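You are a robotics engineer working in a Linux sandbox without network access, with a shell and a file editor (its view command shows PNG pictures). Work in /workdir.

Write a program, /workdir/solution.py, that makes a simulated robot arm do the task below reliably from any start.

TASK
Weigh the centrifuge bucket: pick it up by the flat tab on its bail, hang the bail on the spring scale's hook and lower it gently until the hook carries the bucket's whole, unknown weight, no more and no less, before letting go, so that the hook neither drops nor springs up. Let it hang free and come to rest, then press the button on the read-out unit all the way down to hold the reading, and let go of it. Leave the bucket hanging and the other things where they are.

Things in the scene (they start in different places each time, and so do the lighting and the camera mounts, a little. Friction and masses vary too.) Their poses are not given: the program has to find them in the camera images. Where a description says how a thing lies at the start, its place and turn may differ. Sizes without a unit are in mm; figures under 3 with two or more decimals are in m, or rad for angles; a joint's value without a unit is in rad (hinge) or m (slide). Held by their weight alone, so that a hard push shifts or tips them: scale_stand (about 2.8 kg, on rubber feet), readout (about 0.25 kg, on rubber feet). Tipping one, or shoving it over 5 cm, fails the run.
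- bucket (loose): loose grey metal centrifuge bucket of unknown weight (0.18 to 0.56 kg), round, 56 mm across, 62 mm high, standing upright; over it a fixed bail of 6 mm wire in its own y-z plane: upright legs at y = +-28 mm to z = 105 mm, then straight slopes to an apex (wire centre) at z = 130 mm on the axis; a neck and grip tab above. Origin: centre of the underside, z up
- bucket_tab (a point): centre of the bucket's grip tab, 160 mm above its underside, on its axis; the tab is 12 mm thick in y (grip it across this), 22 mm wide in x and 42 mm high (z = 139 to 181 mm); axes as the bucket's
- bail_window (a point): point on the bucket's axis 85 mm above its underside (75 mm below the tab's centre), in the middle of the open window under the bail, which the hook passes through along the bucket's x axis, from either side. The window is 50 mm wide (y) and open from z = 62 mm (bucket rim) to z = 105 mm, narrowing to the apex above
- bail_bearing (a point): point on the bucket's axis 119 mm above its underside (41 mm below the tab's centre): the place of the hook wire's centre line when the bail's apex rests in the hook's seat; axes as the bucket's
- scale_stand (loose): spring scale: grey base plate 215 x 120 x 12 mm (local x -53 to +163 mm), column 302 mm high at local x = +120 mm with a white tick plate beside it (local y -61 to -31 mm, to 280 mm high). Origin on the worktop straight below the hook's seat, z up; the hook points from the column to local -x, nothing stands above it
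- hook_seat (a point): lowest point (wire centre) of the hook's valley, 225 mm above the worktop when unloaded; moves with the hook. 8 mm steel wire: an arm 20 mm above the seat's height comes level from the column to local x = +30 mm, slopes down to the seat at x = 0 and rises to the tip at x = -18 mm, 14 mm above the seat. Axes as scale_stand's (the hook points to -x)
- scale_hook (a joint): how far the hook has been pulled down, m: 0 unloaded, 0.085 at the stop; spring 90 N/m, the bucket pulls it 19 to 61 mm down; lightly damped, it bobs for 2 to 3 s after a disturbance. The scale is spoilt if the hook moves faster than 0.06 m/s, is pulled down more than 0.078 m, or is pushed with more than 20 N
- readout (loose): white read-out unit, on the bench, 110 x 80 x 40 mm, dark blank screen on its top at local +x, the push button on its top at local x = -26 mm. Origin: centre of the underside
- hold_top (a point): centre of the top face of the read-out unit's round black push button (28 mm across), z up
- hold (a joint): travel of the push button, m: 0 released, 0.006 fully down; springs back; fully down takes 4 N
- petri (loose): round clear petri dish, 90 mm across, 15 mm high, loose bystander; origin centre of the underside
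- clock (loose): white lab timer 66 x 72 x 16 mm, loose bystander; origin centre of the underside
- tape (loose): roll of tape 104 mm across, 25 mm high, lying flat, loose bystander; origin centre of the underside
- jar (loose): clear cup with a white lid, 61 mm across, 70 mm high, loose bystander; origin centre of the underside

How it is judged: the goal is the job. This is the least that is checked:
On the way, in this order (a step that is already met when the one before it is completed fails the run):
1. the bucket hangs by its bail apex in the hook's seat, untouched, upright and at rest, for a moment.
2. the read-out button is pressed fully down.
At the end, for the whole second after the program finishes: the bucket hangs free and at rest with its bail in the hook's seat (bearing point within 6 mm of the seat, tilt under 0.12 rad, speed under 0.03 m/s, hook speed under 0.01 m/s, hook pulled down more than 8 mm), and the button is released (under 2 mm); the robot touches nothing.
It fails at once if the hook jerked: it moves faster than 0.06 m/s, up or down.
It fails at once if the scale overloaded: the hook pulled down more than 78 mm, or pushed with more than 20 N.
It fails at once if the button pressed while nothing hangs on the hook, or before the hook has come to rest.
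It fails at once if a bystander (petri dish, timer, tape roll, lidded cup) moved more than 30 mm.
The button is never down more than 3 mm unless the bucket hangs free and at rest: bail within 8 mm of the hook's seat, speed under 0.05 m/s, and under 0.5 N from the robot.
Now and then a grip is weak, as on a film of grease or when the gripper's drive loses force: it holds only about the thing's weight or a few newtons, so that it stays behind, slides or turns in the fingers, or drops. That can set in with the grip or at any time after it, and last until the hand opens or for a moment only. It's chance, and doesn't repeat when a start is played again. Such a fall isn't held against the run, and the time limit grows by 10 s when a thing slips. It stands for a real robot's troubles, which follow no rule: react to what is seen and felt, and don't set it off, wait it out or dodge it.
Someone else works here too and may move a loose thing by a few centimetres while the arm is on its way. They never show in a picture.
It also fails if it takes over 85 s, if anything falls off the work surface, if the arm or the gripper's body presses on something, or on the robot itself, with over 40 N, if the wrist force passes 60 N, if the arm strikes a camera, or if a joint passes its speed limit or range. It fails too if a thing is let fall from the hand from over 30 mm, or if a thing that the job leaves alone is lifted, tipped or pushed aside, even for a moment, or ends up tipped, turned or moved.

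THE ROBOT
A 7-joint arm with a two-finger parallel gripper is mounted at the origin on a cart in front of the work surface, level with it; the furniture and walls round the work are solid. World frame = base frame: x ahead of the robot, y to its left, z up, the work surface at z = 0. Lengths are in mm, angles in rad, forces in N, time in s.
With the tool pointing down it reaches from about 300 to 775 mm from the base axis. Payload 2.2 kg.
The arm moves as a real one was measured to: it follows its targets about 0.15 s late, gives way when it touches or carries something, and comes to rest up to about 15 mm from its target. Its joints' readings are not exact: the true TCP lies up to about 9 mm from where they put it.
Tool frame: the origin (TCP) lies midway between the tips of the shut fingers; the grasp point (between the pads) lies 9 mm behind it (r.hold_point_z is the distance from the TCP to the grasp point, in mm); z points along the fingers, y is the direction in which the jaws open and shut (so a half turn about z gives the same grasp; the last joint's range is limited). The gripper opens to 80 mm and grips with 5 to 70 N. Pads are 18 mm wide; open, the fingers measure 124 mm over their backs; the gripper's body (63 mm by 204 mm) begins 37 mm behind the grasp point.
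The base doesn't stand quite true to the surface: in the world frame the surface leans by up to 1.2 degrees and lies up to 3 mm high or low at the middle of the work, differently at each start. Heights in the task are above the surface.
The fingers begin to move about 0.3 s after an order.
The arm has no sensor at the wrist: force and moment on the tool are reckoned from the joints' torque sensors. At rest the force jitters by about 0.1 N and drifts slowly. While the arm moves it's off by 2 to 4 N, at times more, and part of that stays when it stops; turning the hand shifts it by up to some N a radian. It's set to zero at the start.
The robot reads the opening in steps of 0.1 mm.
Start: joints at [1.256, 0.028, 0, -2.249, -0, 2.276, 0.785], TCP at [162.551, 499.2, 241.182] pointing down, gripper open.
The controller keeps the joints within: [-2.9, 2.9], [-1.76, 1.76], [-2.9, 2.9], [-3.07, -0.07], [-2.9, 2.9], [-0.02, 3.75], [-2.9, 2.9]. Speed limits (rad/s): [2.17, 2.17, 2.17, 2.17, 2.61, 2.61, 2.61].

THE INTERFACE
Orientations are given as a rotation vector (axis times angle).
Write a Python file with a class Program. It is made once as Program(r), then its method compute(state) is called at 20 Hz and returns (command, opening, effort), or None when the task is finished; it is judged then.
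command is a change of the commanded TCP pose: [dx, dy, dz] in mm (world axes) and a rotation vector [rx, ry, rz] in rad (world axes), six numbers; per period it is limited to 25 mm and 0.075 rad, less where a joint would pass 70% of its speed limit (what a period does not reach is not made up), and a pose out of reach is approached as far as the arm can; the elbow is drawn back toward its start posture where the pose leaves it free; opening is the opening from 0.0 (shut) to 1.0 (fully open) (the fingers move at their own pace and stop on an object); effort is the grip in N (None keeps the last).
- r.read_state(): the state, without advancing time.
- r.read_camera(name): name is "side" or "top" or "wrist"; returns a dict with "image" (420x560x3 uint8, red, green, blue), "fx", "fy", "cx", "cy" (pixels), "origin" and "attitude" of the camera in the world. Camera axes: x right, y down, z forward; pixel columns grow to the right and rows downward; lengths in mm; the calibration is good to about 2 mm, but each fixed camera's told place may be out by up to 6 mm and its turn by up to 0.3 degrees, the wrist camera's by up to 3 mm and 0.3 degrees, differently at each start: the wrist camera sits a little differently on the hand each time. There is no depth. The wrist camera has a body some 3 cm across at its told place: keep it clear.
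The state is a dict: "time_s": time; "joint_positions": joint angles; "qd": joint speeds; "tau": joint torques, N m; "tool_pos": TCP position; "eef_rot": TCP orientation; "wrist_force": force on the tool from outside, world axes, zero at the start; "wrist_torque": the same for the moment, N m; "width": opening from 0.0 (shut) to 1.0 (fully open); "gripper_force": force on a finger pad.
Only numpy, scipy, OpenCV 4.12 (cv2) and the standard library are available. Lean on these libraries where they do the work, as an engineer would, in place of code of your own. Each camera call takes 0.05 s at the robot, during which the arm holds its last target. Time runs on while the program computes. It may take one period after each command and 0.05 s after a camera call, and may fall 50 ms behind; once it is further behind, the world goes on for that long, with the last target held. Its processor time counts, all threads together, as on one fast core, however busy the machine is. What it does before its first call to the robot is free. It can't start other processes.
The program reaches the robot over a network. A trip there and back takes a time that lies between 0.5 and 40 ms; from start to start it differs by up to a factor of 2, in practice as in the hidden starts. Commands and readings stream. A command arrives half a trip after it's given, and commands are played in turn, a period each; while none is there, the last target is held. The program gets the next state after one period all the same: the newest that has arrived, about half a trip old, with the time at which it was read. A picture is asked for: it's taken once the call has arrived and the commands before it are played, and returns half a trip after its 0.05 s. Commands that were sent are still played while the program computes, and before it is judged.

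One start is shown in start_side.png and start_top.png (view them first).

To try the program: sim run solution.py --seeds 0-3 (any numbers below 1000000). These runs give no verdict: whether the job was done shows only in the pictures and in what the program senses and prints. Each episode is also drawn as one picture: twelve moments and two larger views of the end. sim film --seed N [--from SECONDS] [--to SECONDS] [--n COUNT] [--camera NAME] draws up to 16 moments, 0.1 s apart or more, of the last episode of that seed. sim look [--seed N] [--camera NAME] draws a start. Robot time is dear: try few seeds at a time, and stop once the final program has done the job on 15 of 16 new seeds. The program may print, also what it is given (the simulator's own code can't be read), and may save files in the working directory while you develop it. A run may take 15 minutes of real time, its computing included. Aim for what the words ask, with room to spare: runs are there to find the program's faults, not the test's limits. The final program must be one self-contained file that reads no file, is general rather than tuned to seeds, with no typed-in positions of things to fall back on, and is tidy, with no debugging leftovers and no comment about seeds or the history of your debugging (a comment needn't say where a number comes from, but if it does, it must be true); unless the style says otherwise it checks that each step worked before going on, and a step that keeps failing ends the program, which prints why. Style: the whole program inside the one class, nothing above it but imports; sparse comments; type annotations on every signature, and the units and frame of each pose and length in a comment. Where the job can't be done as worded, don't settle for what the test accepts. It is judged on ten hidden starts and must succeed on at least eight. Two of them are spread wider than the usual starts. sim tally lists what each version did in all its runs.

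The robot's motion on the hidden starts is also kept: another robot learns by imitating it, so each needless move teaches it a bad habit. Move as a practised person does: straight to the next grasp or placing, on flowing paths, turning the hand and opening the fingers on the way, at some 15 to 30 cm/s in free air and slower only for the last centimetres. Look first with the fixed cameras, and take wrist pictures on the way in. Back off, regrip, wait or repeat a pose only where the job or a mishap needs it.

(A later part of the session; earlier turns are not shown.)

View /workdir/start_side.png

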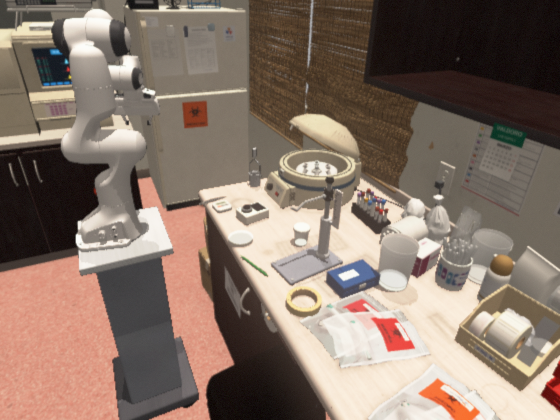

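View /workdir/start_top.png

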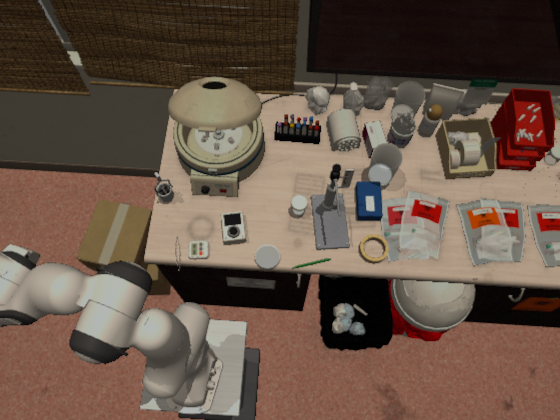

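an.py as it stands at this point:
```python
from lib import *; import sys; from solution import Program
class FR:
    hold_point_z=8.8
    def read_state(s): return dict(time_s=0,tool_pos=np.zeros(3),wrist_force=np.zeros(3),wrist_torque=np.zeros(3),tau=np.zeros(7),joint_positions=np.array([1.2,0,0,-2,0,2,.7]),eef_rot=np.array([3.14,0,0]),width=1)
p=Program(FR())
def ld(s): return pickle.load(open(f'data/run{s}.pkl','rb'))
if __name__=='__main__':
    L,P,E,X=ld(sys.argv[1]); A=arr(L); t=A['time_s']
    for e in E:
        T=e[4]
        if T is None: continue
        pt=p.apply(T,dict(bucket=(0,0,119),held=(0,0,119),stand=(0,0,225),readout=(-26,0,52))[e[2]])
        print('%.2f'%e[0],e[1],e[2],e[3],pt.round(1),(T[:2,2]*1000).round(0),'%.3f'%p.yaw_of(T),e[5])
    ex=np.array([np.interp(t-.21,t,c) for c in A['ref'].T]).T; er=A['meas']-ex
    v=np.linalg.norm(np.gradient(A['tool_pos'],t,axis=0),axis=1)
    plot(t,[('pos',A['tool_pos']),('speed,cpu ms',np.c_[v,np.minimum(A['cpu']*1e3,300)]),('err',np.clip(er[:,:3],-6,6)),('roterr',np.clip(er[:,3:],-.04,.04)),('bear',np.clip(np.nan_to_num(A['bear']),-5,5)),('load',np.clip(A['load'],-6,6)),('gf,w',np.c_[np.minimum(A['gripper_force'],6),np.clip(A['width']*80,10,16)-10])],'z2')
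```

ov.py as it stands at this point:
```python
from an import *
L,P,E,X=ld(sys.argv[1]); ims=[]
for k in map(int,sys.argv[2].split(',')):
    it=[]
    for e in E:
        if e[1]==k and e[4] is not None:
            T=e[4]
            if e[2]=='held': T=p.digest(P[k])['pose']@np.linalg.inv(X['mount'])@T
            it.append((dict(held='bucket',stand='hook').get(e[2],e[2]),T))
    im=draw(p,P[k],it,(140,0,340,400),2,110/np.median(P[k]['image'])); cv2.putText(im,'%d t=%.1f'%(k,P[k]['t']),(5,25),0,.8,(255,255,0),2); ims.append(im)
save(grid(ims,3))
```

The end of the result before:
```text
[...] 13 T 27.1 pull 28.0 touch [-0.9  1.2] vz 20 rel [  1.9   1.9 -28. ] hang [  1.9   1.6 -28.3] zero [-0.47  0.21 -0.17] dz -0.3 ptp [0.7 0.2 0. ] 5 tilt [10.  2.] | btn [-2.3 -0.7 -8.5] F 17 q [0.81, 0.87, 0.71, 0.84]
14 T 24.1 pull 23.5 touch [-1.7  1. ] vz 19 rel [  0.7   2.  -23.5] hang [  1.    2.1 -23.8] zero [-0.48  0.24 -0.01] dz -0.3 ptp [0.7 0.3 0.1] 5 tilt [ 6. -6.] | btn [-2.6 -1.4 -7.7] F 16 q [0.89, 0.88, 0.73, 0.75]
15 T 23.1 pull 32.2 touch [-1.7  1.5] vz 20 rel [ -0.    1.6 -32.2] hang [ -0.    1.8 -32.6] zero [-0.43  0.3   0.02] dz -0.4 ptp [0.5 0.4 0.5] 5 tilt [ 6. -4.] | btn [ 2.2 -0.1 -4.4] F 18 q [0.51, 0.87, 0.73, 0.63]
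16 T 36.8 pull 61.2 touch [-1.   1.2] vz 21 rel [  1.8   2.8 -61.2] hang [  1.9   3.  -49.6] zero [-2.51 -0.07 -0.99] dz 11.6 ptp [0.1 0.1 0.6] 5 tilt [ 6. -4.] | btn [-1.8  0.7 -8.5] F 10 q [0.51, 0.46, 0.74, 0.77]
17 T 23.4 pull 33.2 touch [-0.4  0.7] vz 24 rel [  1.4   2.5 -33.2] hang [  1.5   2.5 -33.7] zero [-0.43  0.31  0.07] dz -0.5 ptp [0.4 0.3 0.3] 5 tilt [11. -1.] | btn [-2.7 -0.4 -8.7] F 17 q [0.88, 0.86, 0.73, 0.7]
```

```bash
cd /workdir; python3 an.py 16 | head -60; cp pics/z2.png pics/z3.png; python3 -c "
from an import *
L,P,E,X=ld(11); A=arr(L); m=A['tag']=='let_go'
print(np.c_[A['time_s'],A['op']*80,A['width']*80,A['gripper_force'],A['load']][m][::5])
L,P,E,X=ld(13); A=arr(L); m=A['tag']=='let_go'
print(np.c_[A['time_s'],A['op']*80,A['width']*80,A['gripper_force'],A['load']][m][::5])
"; python3 ov.py 16 3,4,5,6,8,10
```

View /workdir/pics/z3.png

View /workdir/pics/z.png

```text
3.12 3 bucket True [562.3  77.3 119. ] [-5.  6.] -2.080 [0.6]
4.54 4 bucket True [564.9  81.7 122.3] [ 3. 12.] -2.131 [0.56]
4.92 5 bucket False [564.9  81.7 122.3] [ 3. 12.] -2.131 [0.51]
5.12 5 bucket True [565.3  81.9 123.6] [-4. 22.] 2.596 [0.89]
9.98 6 bucket True [563.3  76.4 123.7] [-7. 21.] 2.592 [0.86]
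10.35 7 bucket True [564.2  76.3 123.8] [-7. 20.] 2.592 [0.88]
10.72 8 bucket True [564.7  76.6 124.3] [-9. 21.] 2.592 [0.91]
11.14 9 bucket True [565.2  77.1 124.3] [-7. 21.] 2.594 [0.91]
11.46 10 bucket True [565.3  77.8 124.1] [-7. 19.] 2.596 [0.93]
12.72 11 held True [ 1.5 -1.4 30.2] [-8. -1.] 0.004 [0.91]
13.04 12 held True [ 2.6 -1.5 31.7] [-11.   3.] 0.001 [0.95]
13.52 13 held False [ 2.6 -1.5 31.7] [-11.   3.] 0.001 [0.18, 0.46]
14.58 14 bucket True [568.3  77.6 123.8] [-5. 21.] 2.599 [0.87]
14.80 15 bucket True [568.3  77.8 123.9] [-6. 22.] 2.599 [0.84]
15.17 16 bucket True [568.   78.2 124. ] [-7. 22.] 2.599 [0.93]
15.54 17 bucket True [567.8  79.  124.1] [-7. 21.] 2.601 [0.9]
16.86 18 held True [ 1.4 -1.4 28.8] [ 2. -2.] -0.001 [0.92]
17.18 19 held True [ 1.4 -1.4 28.8] [ 2. -2.] -0.001 [0.92]
17.49 20 held True [ 1.4 -1.4 28.7] [ 2. -2.] -0.002 [0.9]
18.17 21 held True [ 1.3 -1.4 28.9] [ 2. -3.] 0.001 [0.89]
18.83 22 held True [ 1.1 -1.4 29.1] [ 1. -2.] 0.000 [0.89]
19.50 23 held True [ 1.3 -1.3 28.8] [ 4. -0.] -0.000 [0.89]
19.87 24 held True [ 1.1 -1.4 29. ] [ 1. -1.] -0.000 [0.94]
19.92 24 stand True [ 585.3 -382.2  226. ] [1. 1.] 0.101 [0.96]
20.24 25 held True [ 1.1 -1.4 29. ] [ 2. -1.] 0.000 [0.89]
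20.24 25 stand True [ 585.1 -376.6  228. ] [3. 2.] 0.099 [0.97]
20.61 26 held True [ 1.1 -1.3 29. ] [ 1. -2.] -0.000 [0.89]
20.61 26 stand True [ 585.9 -367.9  233.1] [ 6. 20.] 0.097 [0.74]
20.98 27 held True [ 1.2 -1.3 28.8] [ 3. -3.] 0.001 [0.85]
21.02 27 stand True [ 585.4 -366.9  232.9] [ 3. 25.] 0.097 [0.89]
21.35 28 held True [ 1.3 -1.4 28.7] [ 3. -3.] 0.001 [0.89]
21.35 28 stand True [ 584.7 -366.9  233.1] [ 0. 24.] 0.097 [0.89]
30.42 29 held True [ 1.4 -1.8 16.2] [9. 2.] 0.002 [0.44, 0.85]
30.58 30 held True [ 1.5 -1.9 15.7] [9. 2.] 0.002 [0.84]
30.70 31 held True [ 1.4 -1.8 15.6] [9. 2.] 0.001 [0.85]
30.82 32 held True [ 1.5 -1.8 15.8] [9. 2.] 0.002 [0.85]
30.94 33 held True [ 1.5 -1.8 16. ] [9. 2.] 0.001 [0.83]
31.96 34 readout True [ 491.5 -244.9   53.7] [-9. 10.] 0.082 [0.77]
32.17 35 readout True [ 491.3 -246.9   55. ] [-15.  19.] 0.082 [0.83]
32.55 36 readout True [ 491.2 -248.8   54.5] [-17.  17.] 0.088 [0.79]
32.92 37 readout True [ 492.5 -247.4   55.1] [-20.  17.] 0.093 [0.8]
33.28 38 readout True [ 493.6 -245.    57.9] [-21.  13.] 0.094 [0.9]
33.65 39 readout True [ 494.6 -243.5   59.6] [-18.  20.] 0.096 [0.77]
[[14.475 11.824 11.925  5.006 -0.597  2.284 -0.129]
 [14.725 11.867 11.925  5.006 -0.773  2.319 -0.069]
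 [14.975 11.909 11.925  4.302 -0.661  2.24  -0.037]
 [15.225 11.941 11.925  3.408 -0.556  2.043 -0.122]
 [15.475 11.97  12.025  3.098 -0.797  2.224 -0.145]
 [15.725 12.028 12.025  2.995 -0.577  2.189 -0.069]
 [15.975 12.174 12.025  2.925 -0.676  2.149 -0.037]
 [16.225 12.536 12.124  2.662 -1.006  2.129 -0.064]
 [16.475 13.036 12.323  2.204 -0.903  1.847 -0.162]
 [16.725 13.536 12.82   1.655 -1.058  1.815 -0.29 ]
 [16.975 14.036 13.317  1.178 -1.019  1.7   -0.331]
 [17.225 14.536 13.814  0.788 -1.056  1.784 -0.216]
 [17.475 15.036 14.311  0.614 -1.188  1.701 -0.25 ]
 [17.725 15.536 14.807  0.595 -0.906  1.767 -0.285]
 [17.975 16.036 15.304  0.544 -0.902  1.47  -0.365]
 [18.225 16.536 15.801  0.517 -0.889  1.407 -0.33 ]
 [18.475 17.036 16.298  0.497 -0.933  1.425 -0.333]
 [18.725 17.536 16.795  0.484 -0.789  1.226 -0.289]
 [18.975 18.036 17.292  0.472 -0.82   1.111 -0.497]
 [19.225 18.536 17.789  0.48  -0.874  1.411 -0.229]
 [19.475 19.036 18.286  0.473 -0.872  1.329 -0.453]
 [19.725 19.536 18.783  0.464 -0.865  1.342 -0.421]
 [19.975 20.036 19.28   0.437 -0.839  1.147 -0.411]
 [20.225 20.536 19.776  0.426 -0.859  1.165 -0.323]
 [20.475 21.036 20.273  0.396 -0.736  0.965 -0.269]
 [20.725 21.536 20.77   0.362 -0.657  1.034 -0.248]
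 [20.975 22.036 21.267  0.347 -0.557  0.907 -0.297]
 [21.225 22.536 21.764  0.307 -0.472  0.546 -0.395]
 [21.475 23.036 22.261  0.271 -0.533  0.729 -0.329]
 [21.725 23.536 22.758  0.248 -0.45   0.6   -0.362]
 [21.975 24.036 23.255  0.217 -0.479  0.608 -0.34 ]]
[[15.217 11.824 11.925  4.972 -0.239  0.424  0.051]
 [15.467 11.867 11.925  4.972 -0.377  0.368  0.031]
 [15.717 11.908 11.925  4.108 -0.268  0.376  0.044]
 [15.967 11.938 11.925  2.996 -0.148  0.453  0.059]
 [16.217 11.959 12.025  2.237 -0.31   0.408  0.054]
 [16.467 11.976 12.025  1.747 -0.131  0.201 -0.146]
 [16.717 11.989 12.025  1.314 -0.192  0.304 -0.024]
 [16.967 11.999 12.025  1.098 -0.33   0.433 -0.015]
 [17.217 12.008 12.025  0.928 -0.223  0.392  0.063]
 [17.467 12.015 12.025  0.803 -0.295  0.3    0.058]
 [17.717 12.022 12.025  0.698 -0.137  0.264  0.047]
 [17.967 12.029 12.025  0.618 -0.31   0.31   0.003]
 [18.217 12.036 12.025  0.541 -0.448  0.214 -0.009]
 [18.467 12.042 12.025  0.469 -0.308  0.188 -0.124]
 [18.717 12.049 12.025  0.403 -0.24   0.232 -0.144]
 [18.967 12.056 12.025  0.335 -0.273  0.374 -0.023]
 [19.217 12.066 12.025  0.284 -0.328  0.325 -0.017]
 [19.467 12.091 12.025  0.217 -0.235  0.328 -0.137]
 [19.717 12.153 12.124  0.123 -0.424  0.541 -0.07 ]
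 [19.967 12.307 12.124  0.045 -0.3    0.205  0.007]]
```

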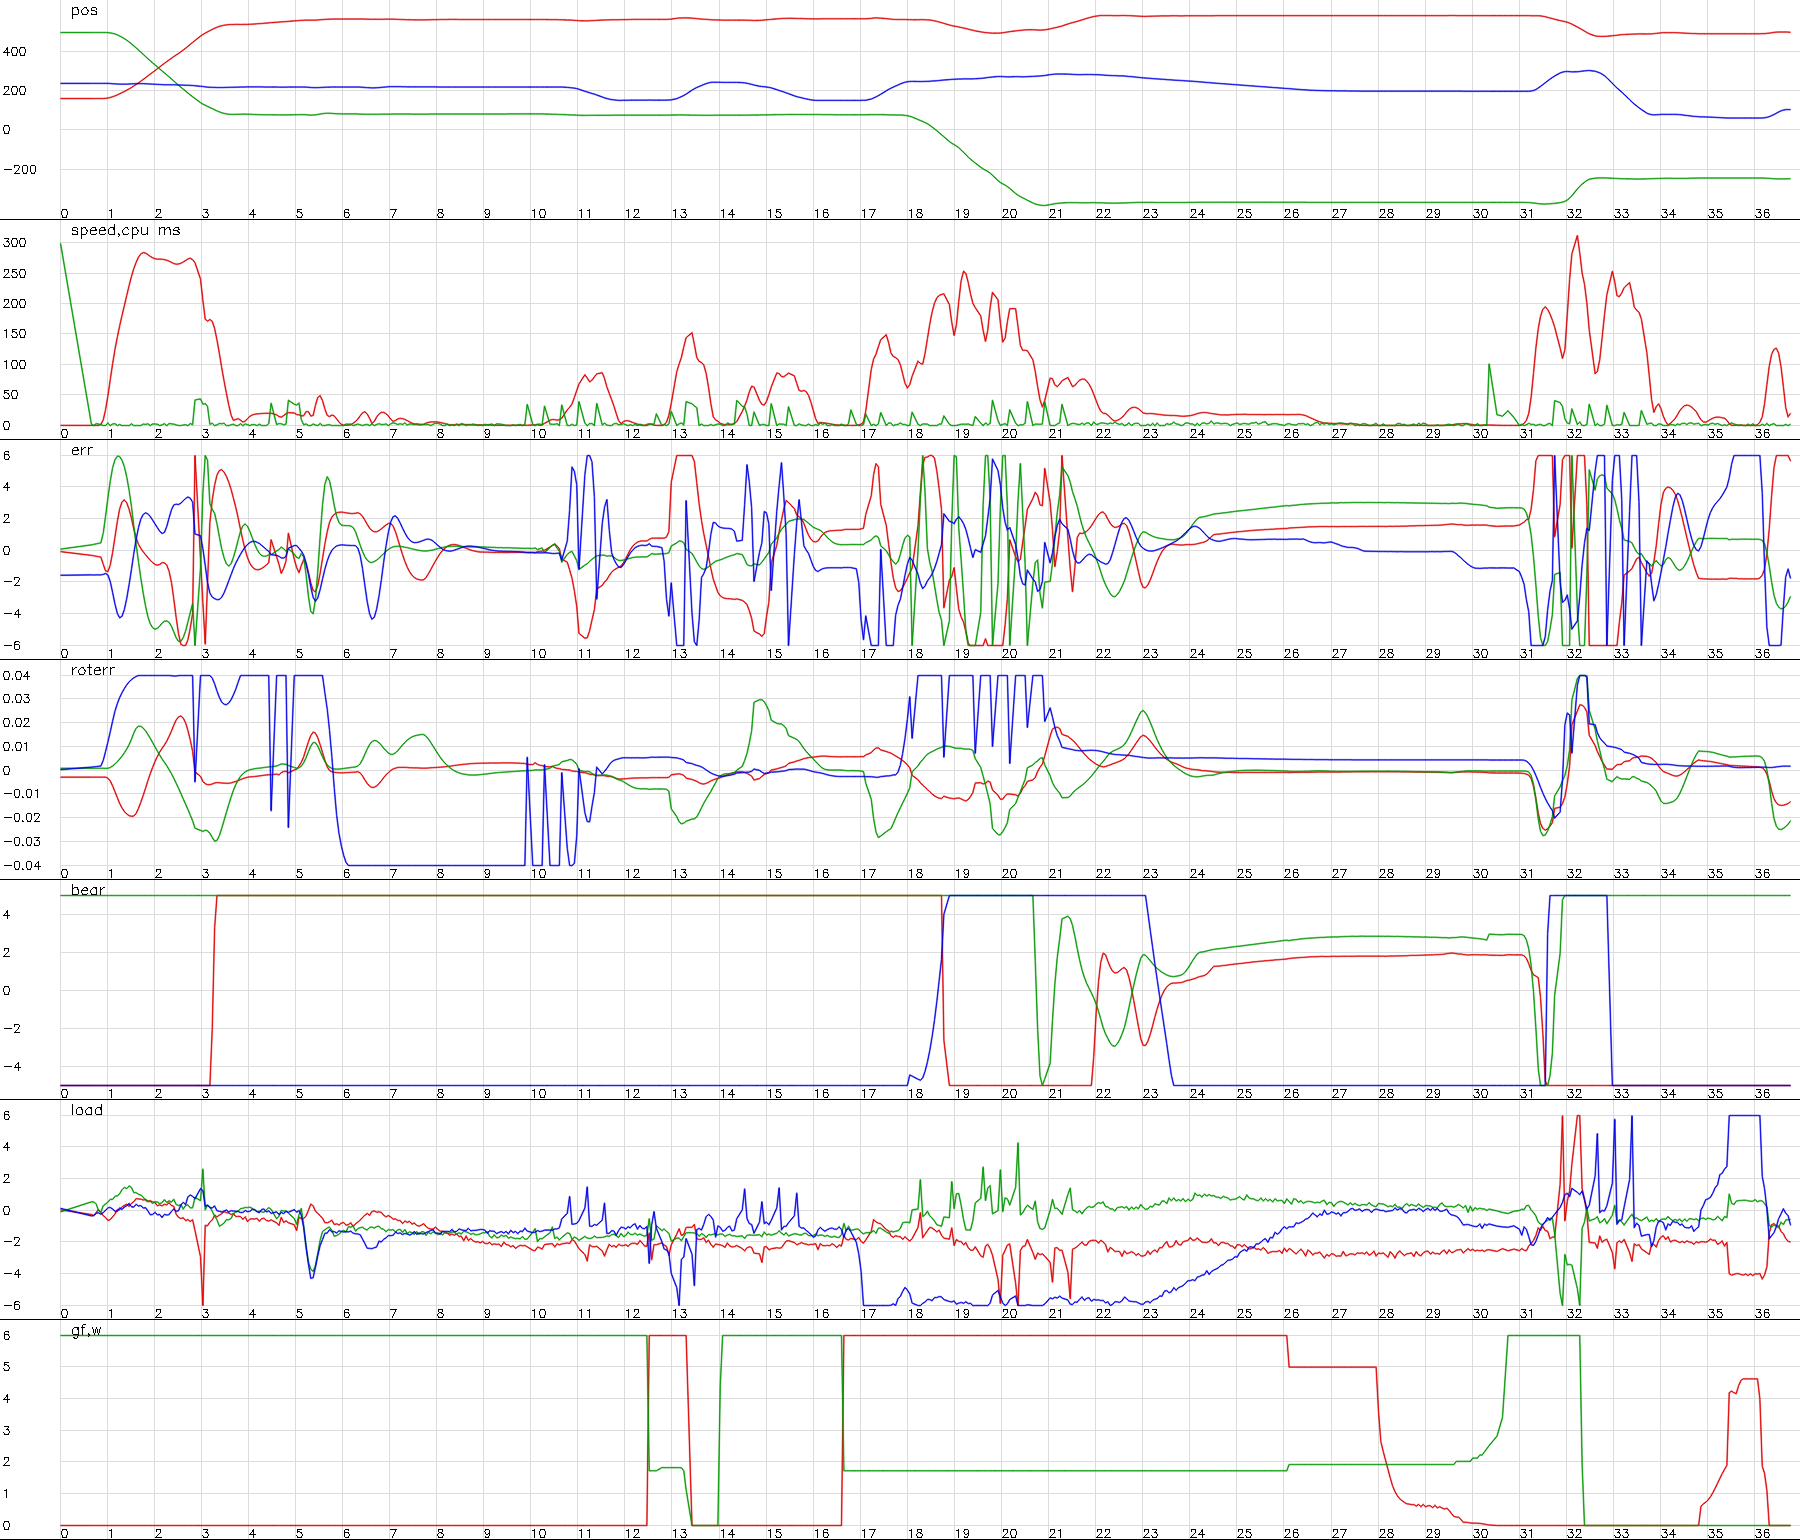

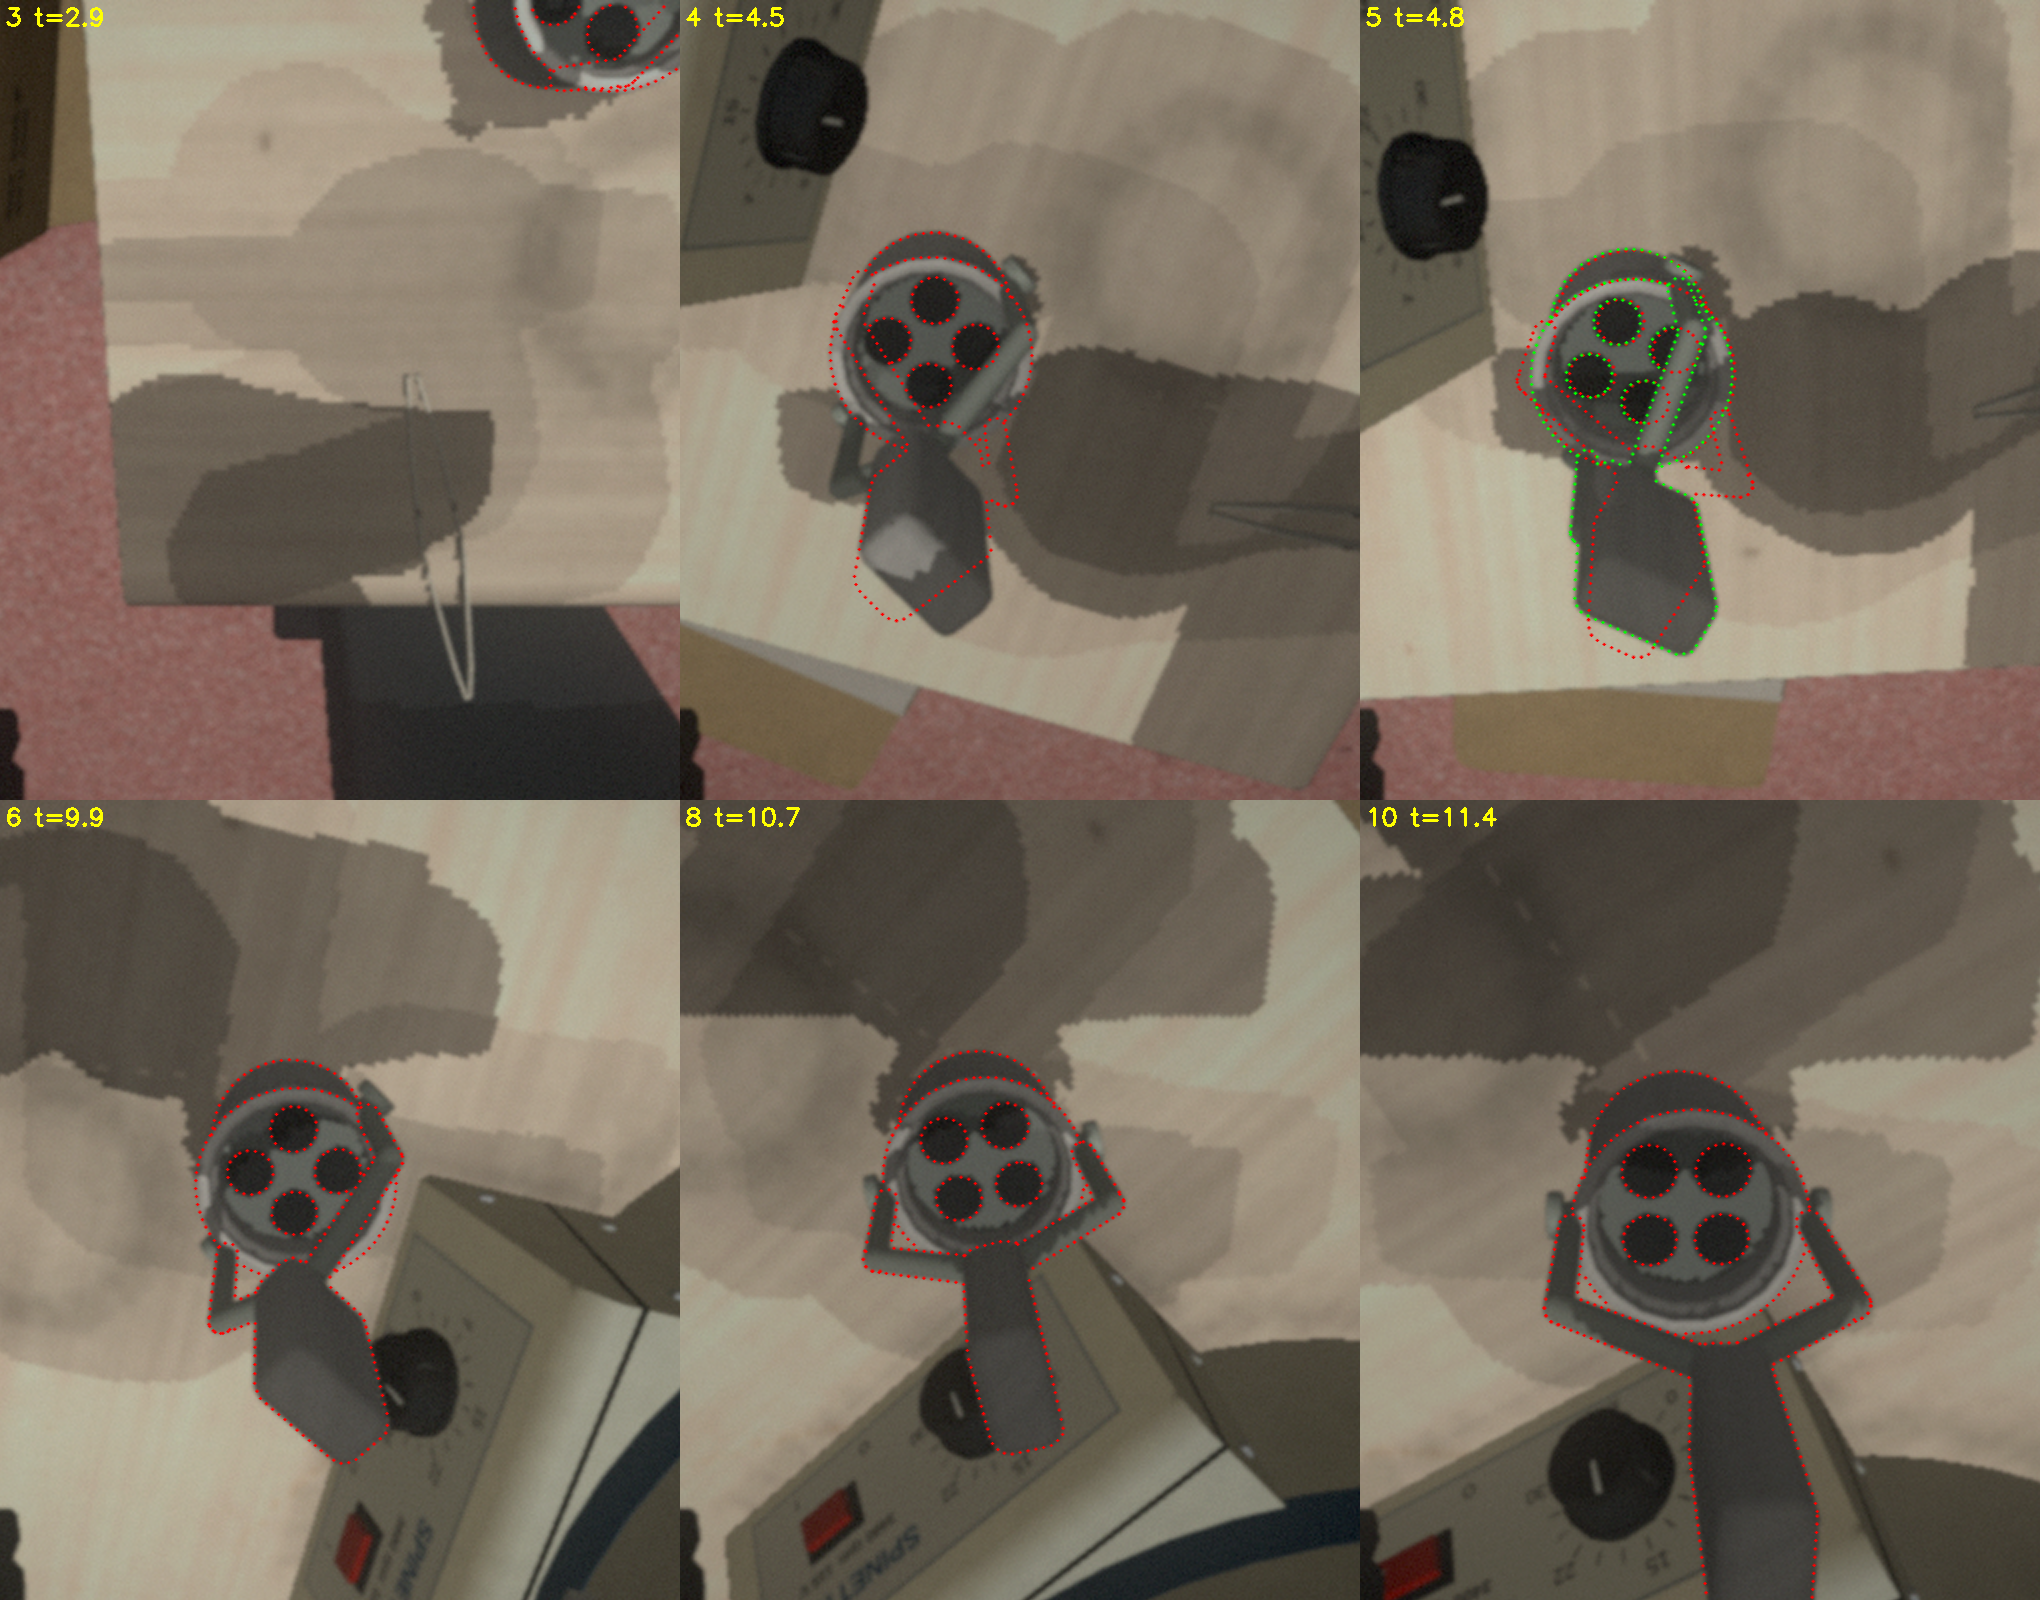

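```bash
cd /workdir; python3 an.py 11 | tail -22; python3 ov.py 11 17,18,19,20,21,22; python3 -c "
from an import *
for s in range(8,18):
    L,P,E,X=ld(s); A=arr(L)
    class F(FR):
        def read_state(_): return L[0]
    q=Program(F()); print(s,(q.vertical[:2]*1e3).round(0),(X['things']['stand'][:2,2]*1e3).round(0),(X['things']['bucket'][:2,2]*1e3).round(0),X['things']['stand'][:3,3].round(0),X['things']['bucket'][:3,3].round(0))
    m=A['tag']=='thread'; w=np.minimum(1,np.r_[0,np.linalg.norm(np.diff(A['tool_pos'],axis=0),axis=1)]/1.5); print('   rough err mm %.1f'%((X['tare']-np.average(A['wrist_force'][m,2],weights=w[m]))/.09-X['pull']))
"
```

View /workdir/pics/z2.png

View /workdir/pics/z.png

```text
3.29 3 bucket False [525. -22. 119.] [0. 0.] 1.178 [0.54]
3.66 4 bucket True [541.2 -33.3 116.9] [-10.   1.] 1.282 [0.6]
3.88 5 bucket True [540.5 -31.9 117. ] [-17.  14.] 1.277 [0.85]
4.24 6 bucket True [540.  -30.5 116.6] [-16.  21.] 1.273 [0.86]
4.61 7 bucket True [540.4 -30.1 117.1] [-18.  21.] 1.275 [0.91]
5.92 8 held True [-0.8 -0.2 27.6] [12.  1.] -0.004 [0.92]
6.24 9 held True [-0.8 -0.2 27.7] [13.  3.] -0.004 [0.92]
6.56 10 held True [-0.7 -0.3 27.5] [14.  2.] -0.002 [0.91]
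7.22 11 held True [-0.7 -0.2 27.5] [14.  3.] -0.002 [0.88]
7.89 12 held True [-0.7 -0.3 27.3] [12.  1.] -0.005 [0.89]
7.99 12 stand True [ 650.6 -277.1  222.1] [-0. -1.] -0.399 [0.78]
8.26 13 held True [-0.6 -0.3 27.3] [14.  3.] -0.004 [0.87]
8.26 13 stand True [ 648.7 -273.2  226.4] [ 0. -0.] -0.378 [0.85]
8.62 14 held True [-0.5 -0.3 27.1] [15.  2.] -0.003 [0.87]
8.68 14 stand True [ 648.3 -271.1  225.6] [-5. -5.] -0.383 [0.67]
8.99 15 held True [-0.6 -0.3 27.3] [15.  1.] -0.003 [0.85]
9.04 15 stand True [ 650.2 -269.9  225.2] [  4. -11.] -0.372 [0.71]
9.36 16 held True [-0.6 -0.3 27.3] [15.  1.] -0.003 [0.82]
9.41 16 stand True [ 648.9 -269.3  225.4] [-2. -9.] -0.368 [0.67]
9.72 17 held True [-0.6 -0.3 27.2] [15.  2.] -0.003 [0.8]
9.78 17 stand True [ 650.6 -269.1  225.3] [ 2. -8.] -0.363 [0.64]
8 [ 9. -0.] [ 4. 20.] [-1. 16.] [ 479. -429.    3.] [547.   5.   3.]
   rough err mm 2.9
9 [16.  6.] [ 8. 21.] [ 7. 15.] [ 508. -373.    4.] [515. -22.   1.]
   rough err mm 0.4
10 [16. -9.] [ 7. 11.] [0. 2.] [ 571. -406.    2.] [616. 147.   6.]
   rough err mm 2.1
11 [-5.  6.] [ 2. -8.] [-18.  21.] [ 650. -267.    0.] [543. -33.  -2.]
   rough err mm 10.0
12 [-11.   8.] [-8. 21.] [-17.  18.] [ 572. -262.    7.] [505.  18.   3.]
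   rough err mm -4.0
13 [13. -7.] [1. 8.] [11.  5.] [ 558. -351.    3.] [ 506. -251.    6.]
   rough err mm 1.8
14 [-8.  7.] [-16.  23.] [-12.  16.] [ 568. -388.    5.] [453. -27.   1.]
   rough err mm 2.7
15 [ -1. -16.] [-6.  3.] [-2. -2.] [ 537. -339.    1.] [ 460. -160.    3.]
   rough err mm 2.3
16 [5. 7.] [ 0. 24.] [-7. 21.] [ 585. -372.    8.] [569.  76.   5.]
   rough err mm -7.7
17 [ -2. -17.] [-10.   4.] [-9. -0.] [ 587. -402.    4.] [ 538. -135.    9.]
   rough err mm 1.5
Traceback (most recent call last):
  File "/workdir/ov.py", line 10, in <module>
    im=draw(p,P[k],it,(140,0,340,400),2,110/np.median(P[k]['image'])); cv2.putText(im,'%d t=%.1f'%(k,P[k]['t']),(5,25),0,.8,(255,255,0),2); ims.append(im)
              ~^^^
IndexError: list index out of range
```

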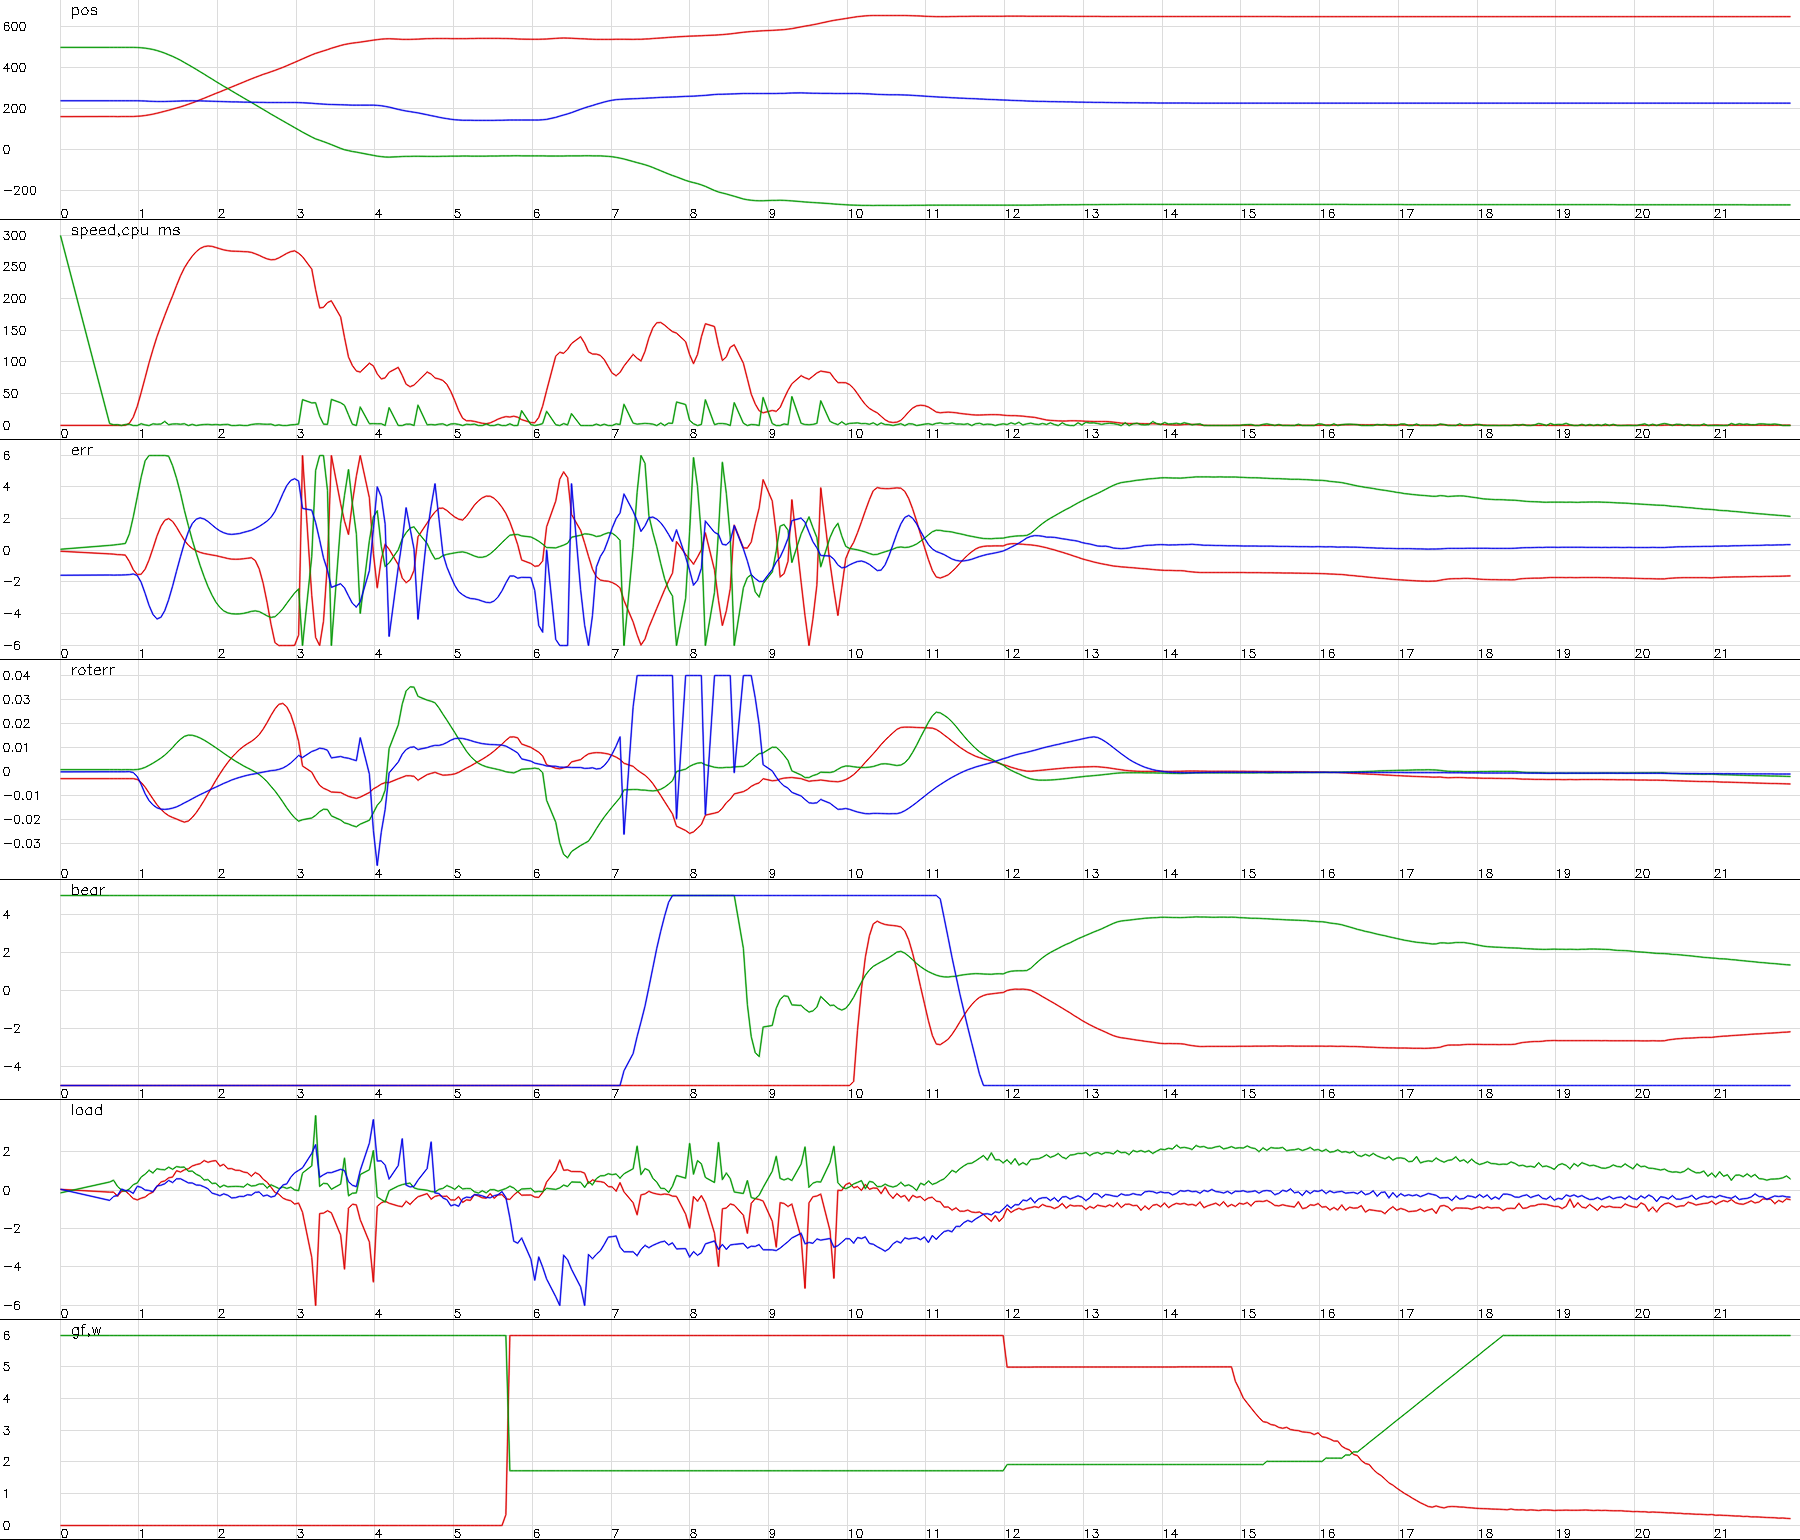

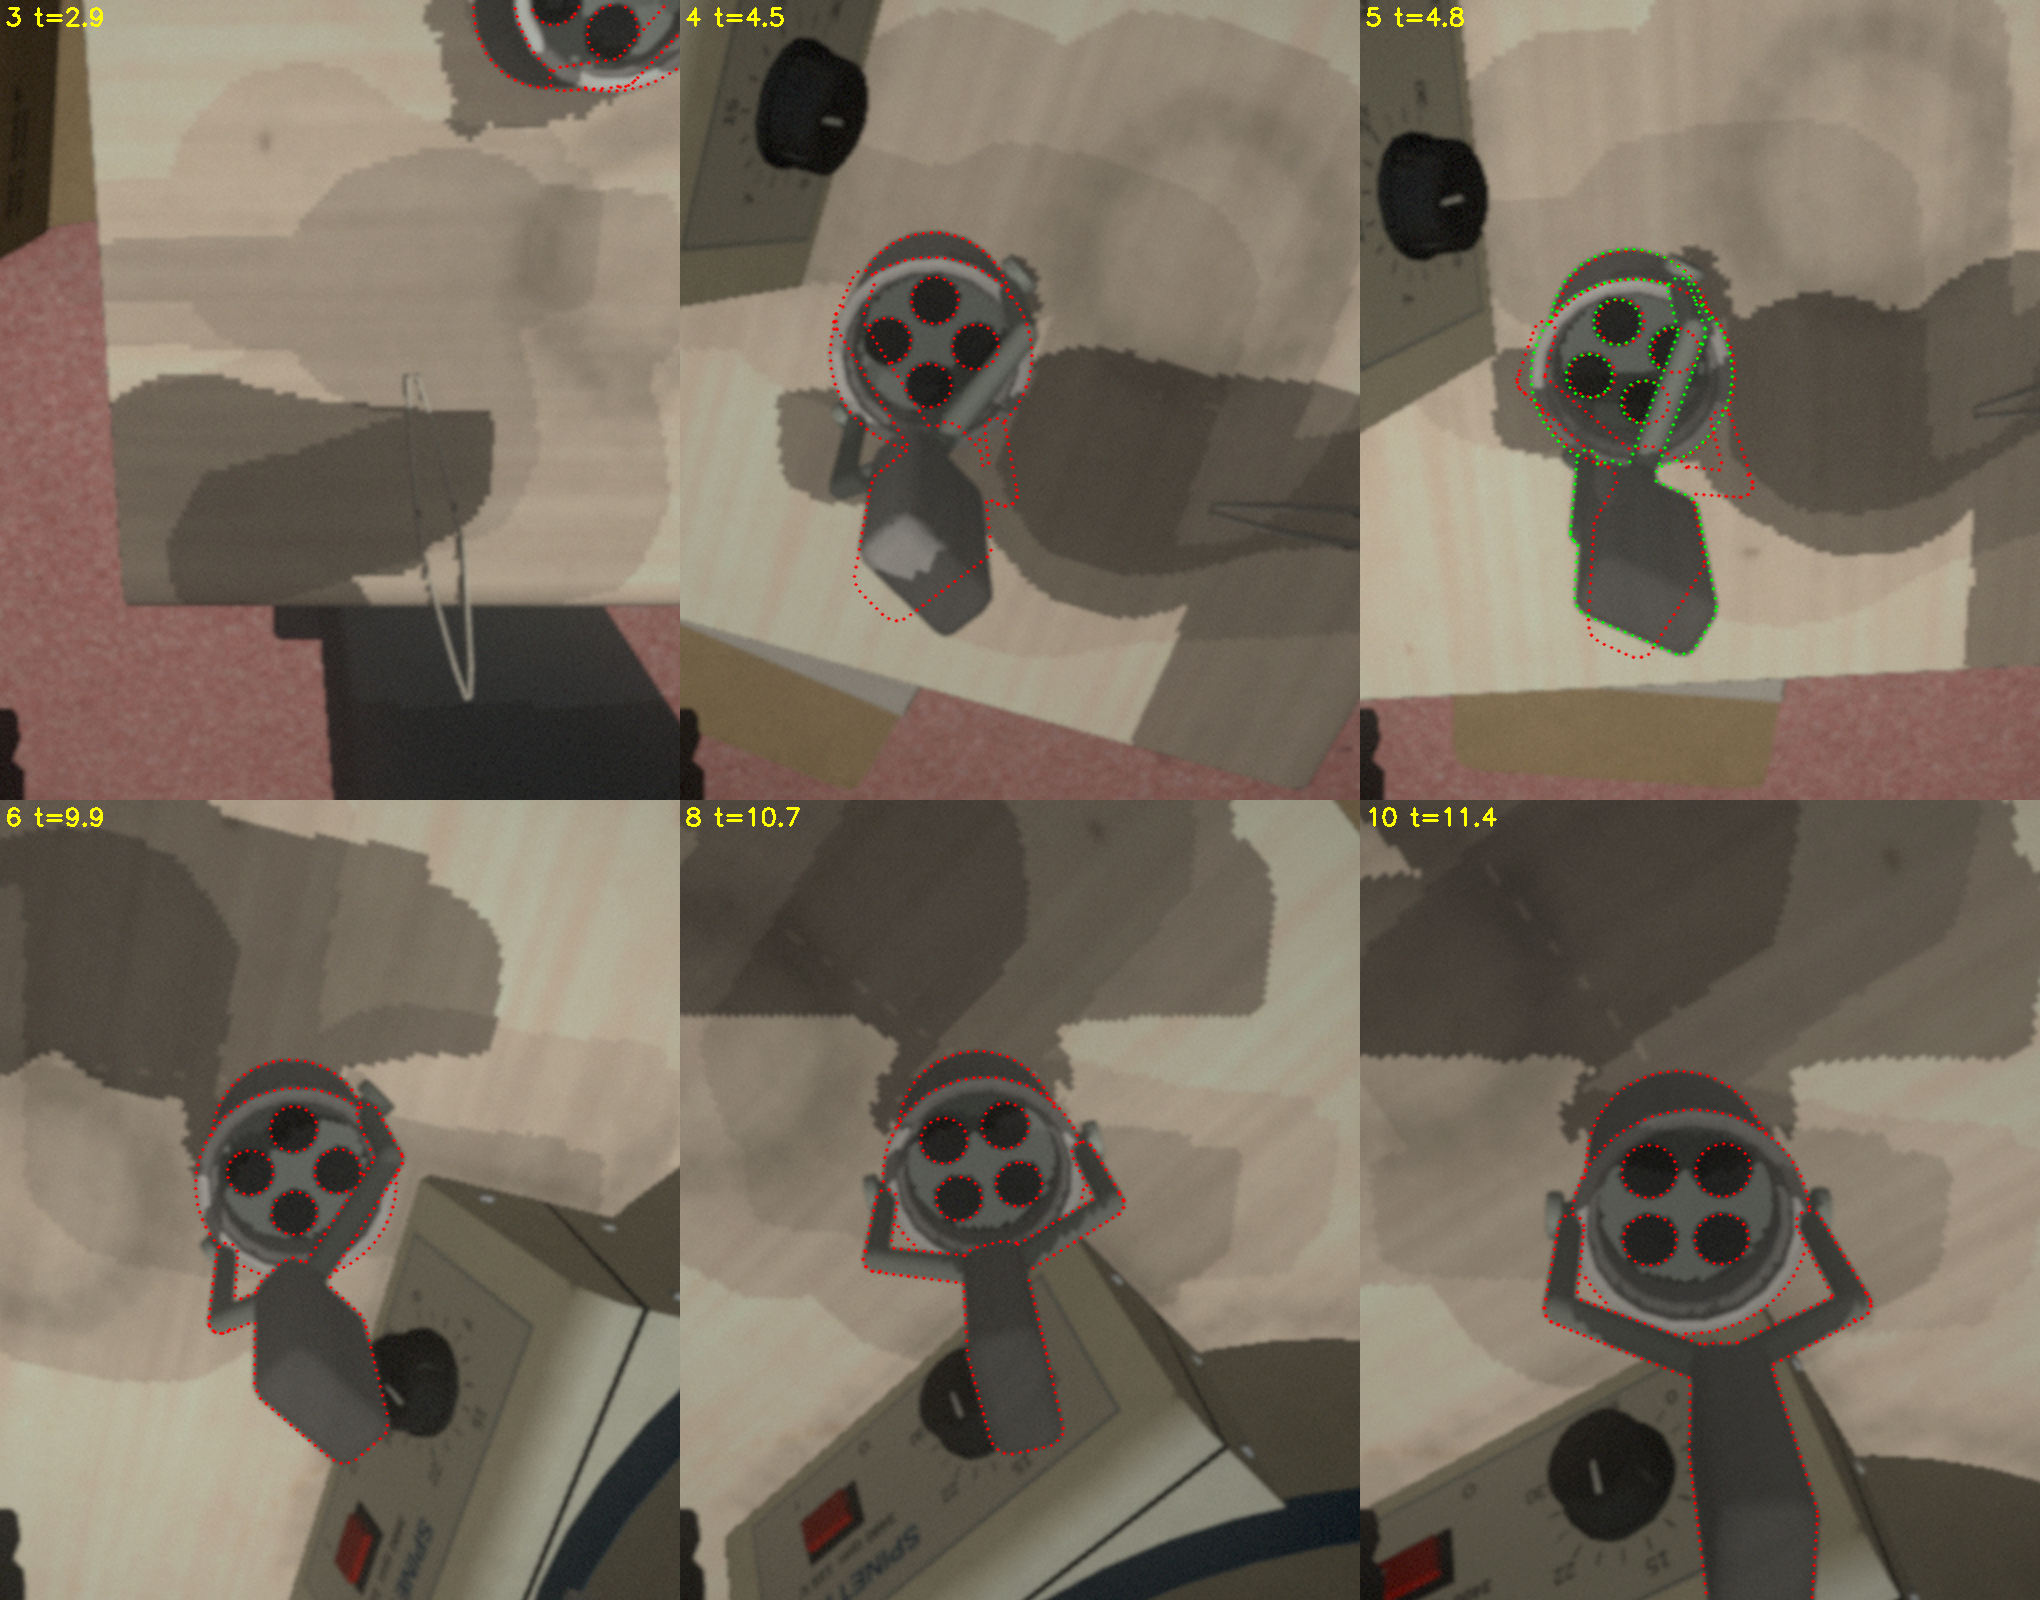

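```bash
cd /workdir; python3 -c "
from an import *
GT=pickle.load(open('data/gt.pkl','rb')); out=[]
for i in range(1,48):
    B,S=GT[i]; H=p.apply(np.linalg.inv(B)@S,np.c_[np.linspace(-18,120,40),np.zeros(40),np.zeros(40)])
    d=np.hypot(np.maximum(abs(H[:,0])-31.5,0),np.maximum(abs(H[:,1])-102,0)).min()-4
    c=min(np.hypot(H[:,0]-72*s,H[:,1]-13.6*s).min() for s in (1,-1))-19
    r=np.hypot(H[:,0],H[:,1]).min()
    out.append((round(d),round(c),round(r),i,round(np.hypot(*S[:2,3]))))
print(sorted(out)[:10],max(o[4] for o in out))
"
```

```text
[(24, 116, 135, 26, 670), (67, 129, 176, 19, 706), (73, 128, 180, 15, 623), (75, 89, 151, 32, 690), (81, 35, 127, 13, 658), (122, 92, 170, 5, 615), (134, 156, 230, 20, 688), (148, 103, 189, 35, 676), (156, 234, 264, 41, 683), (161, 112, 204, 38, 704)] 721
```

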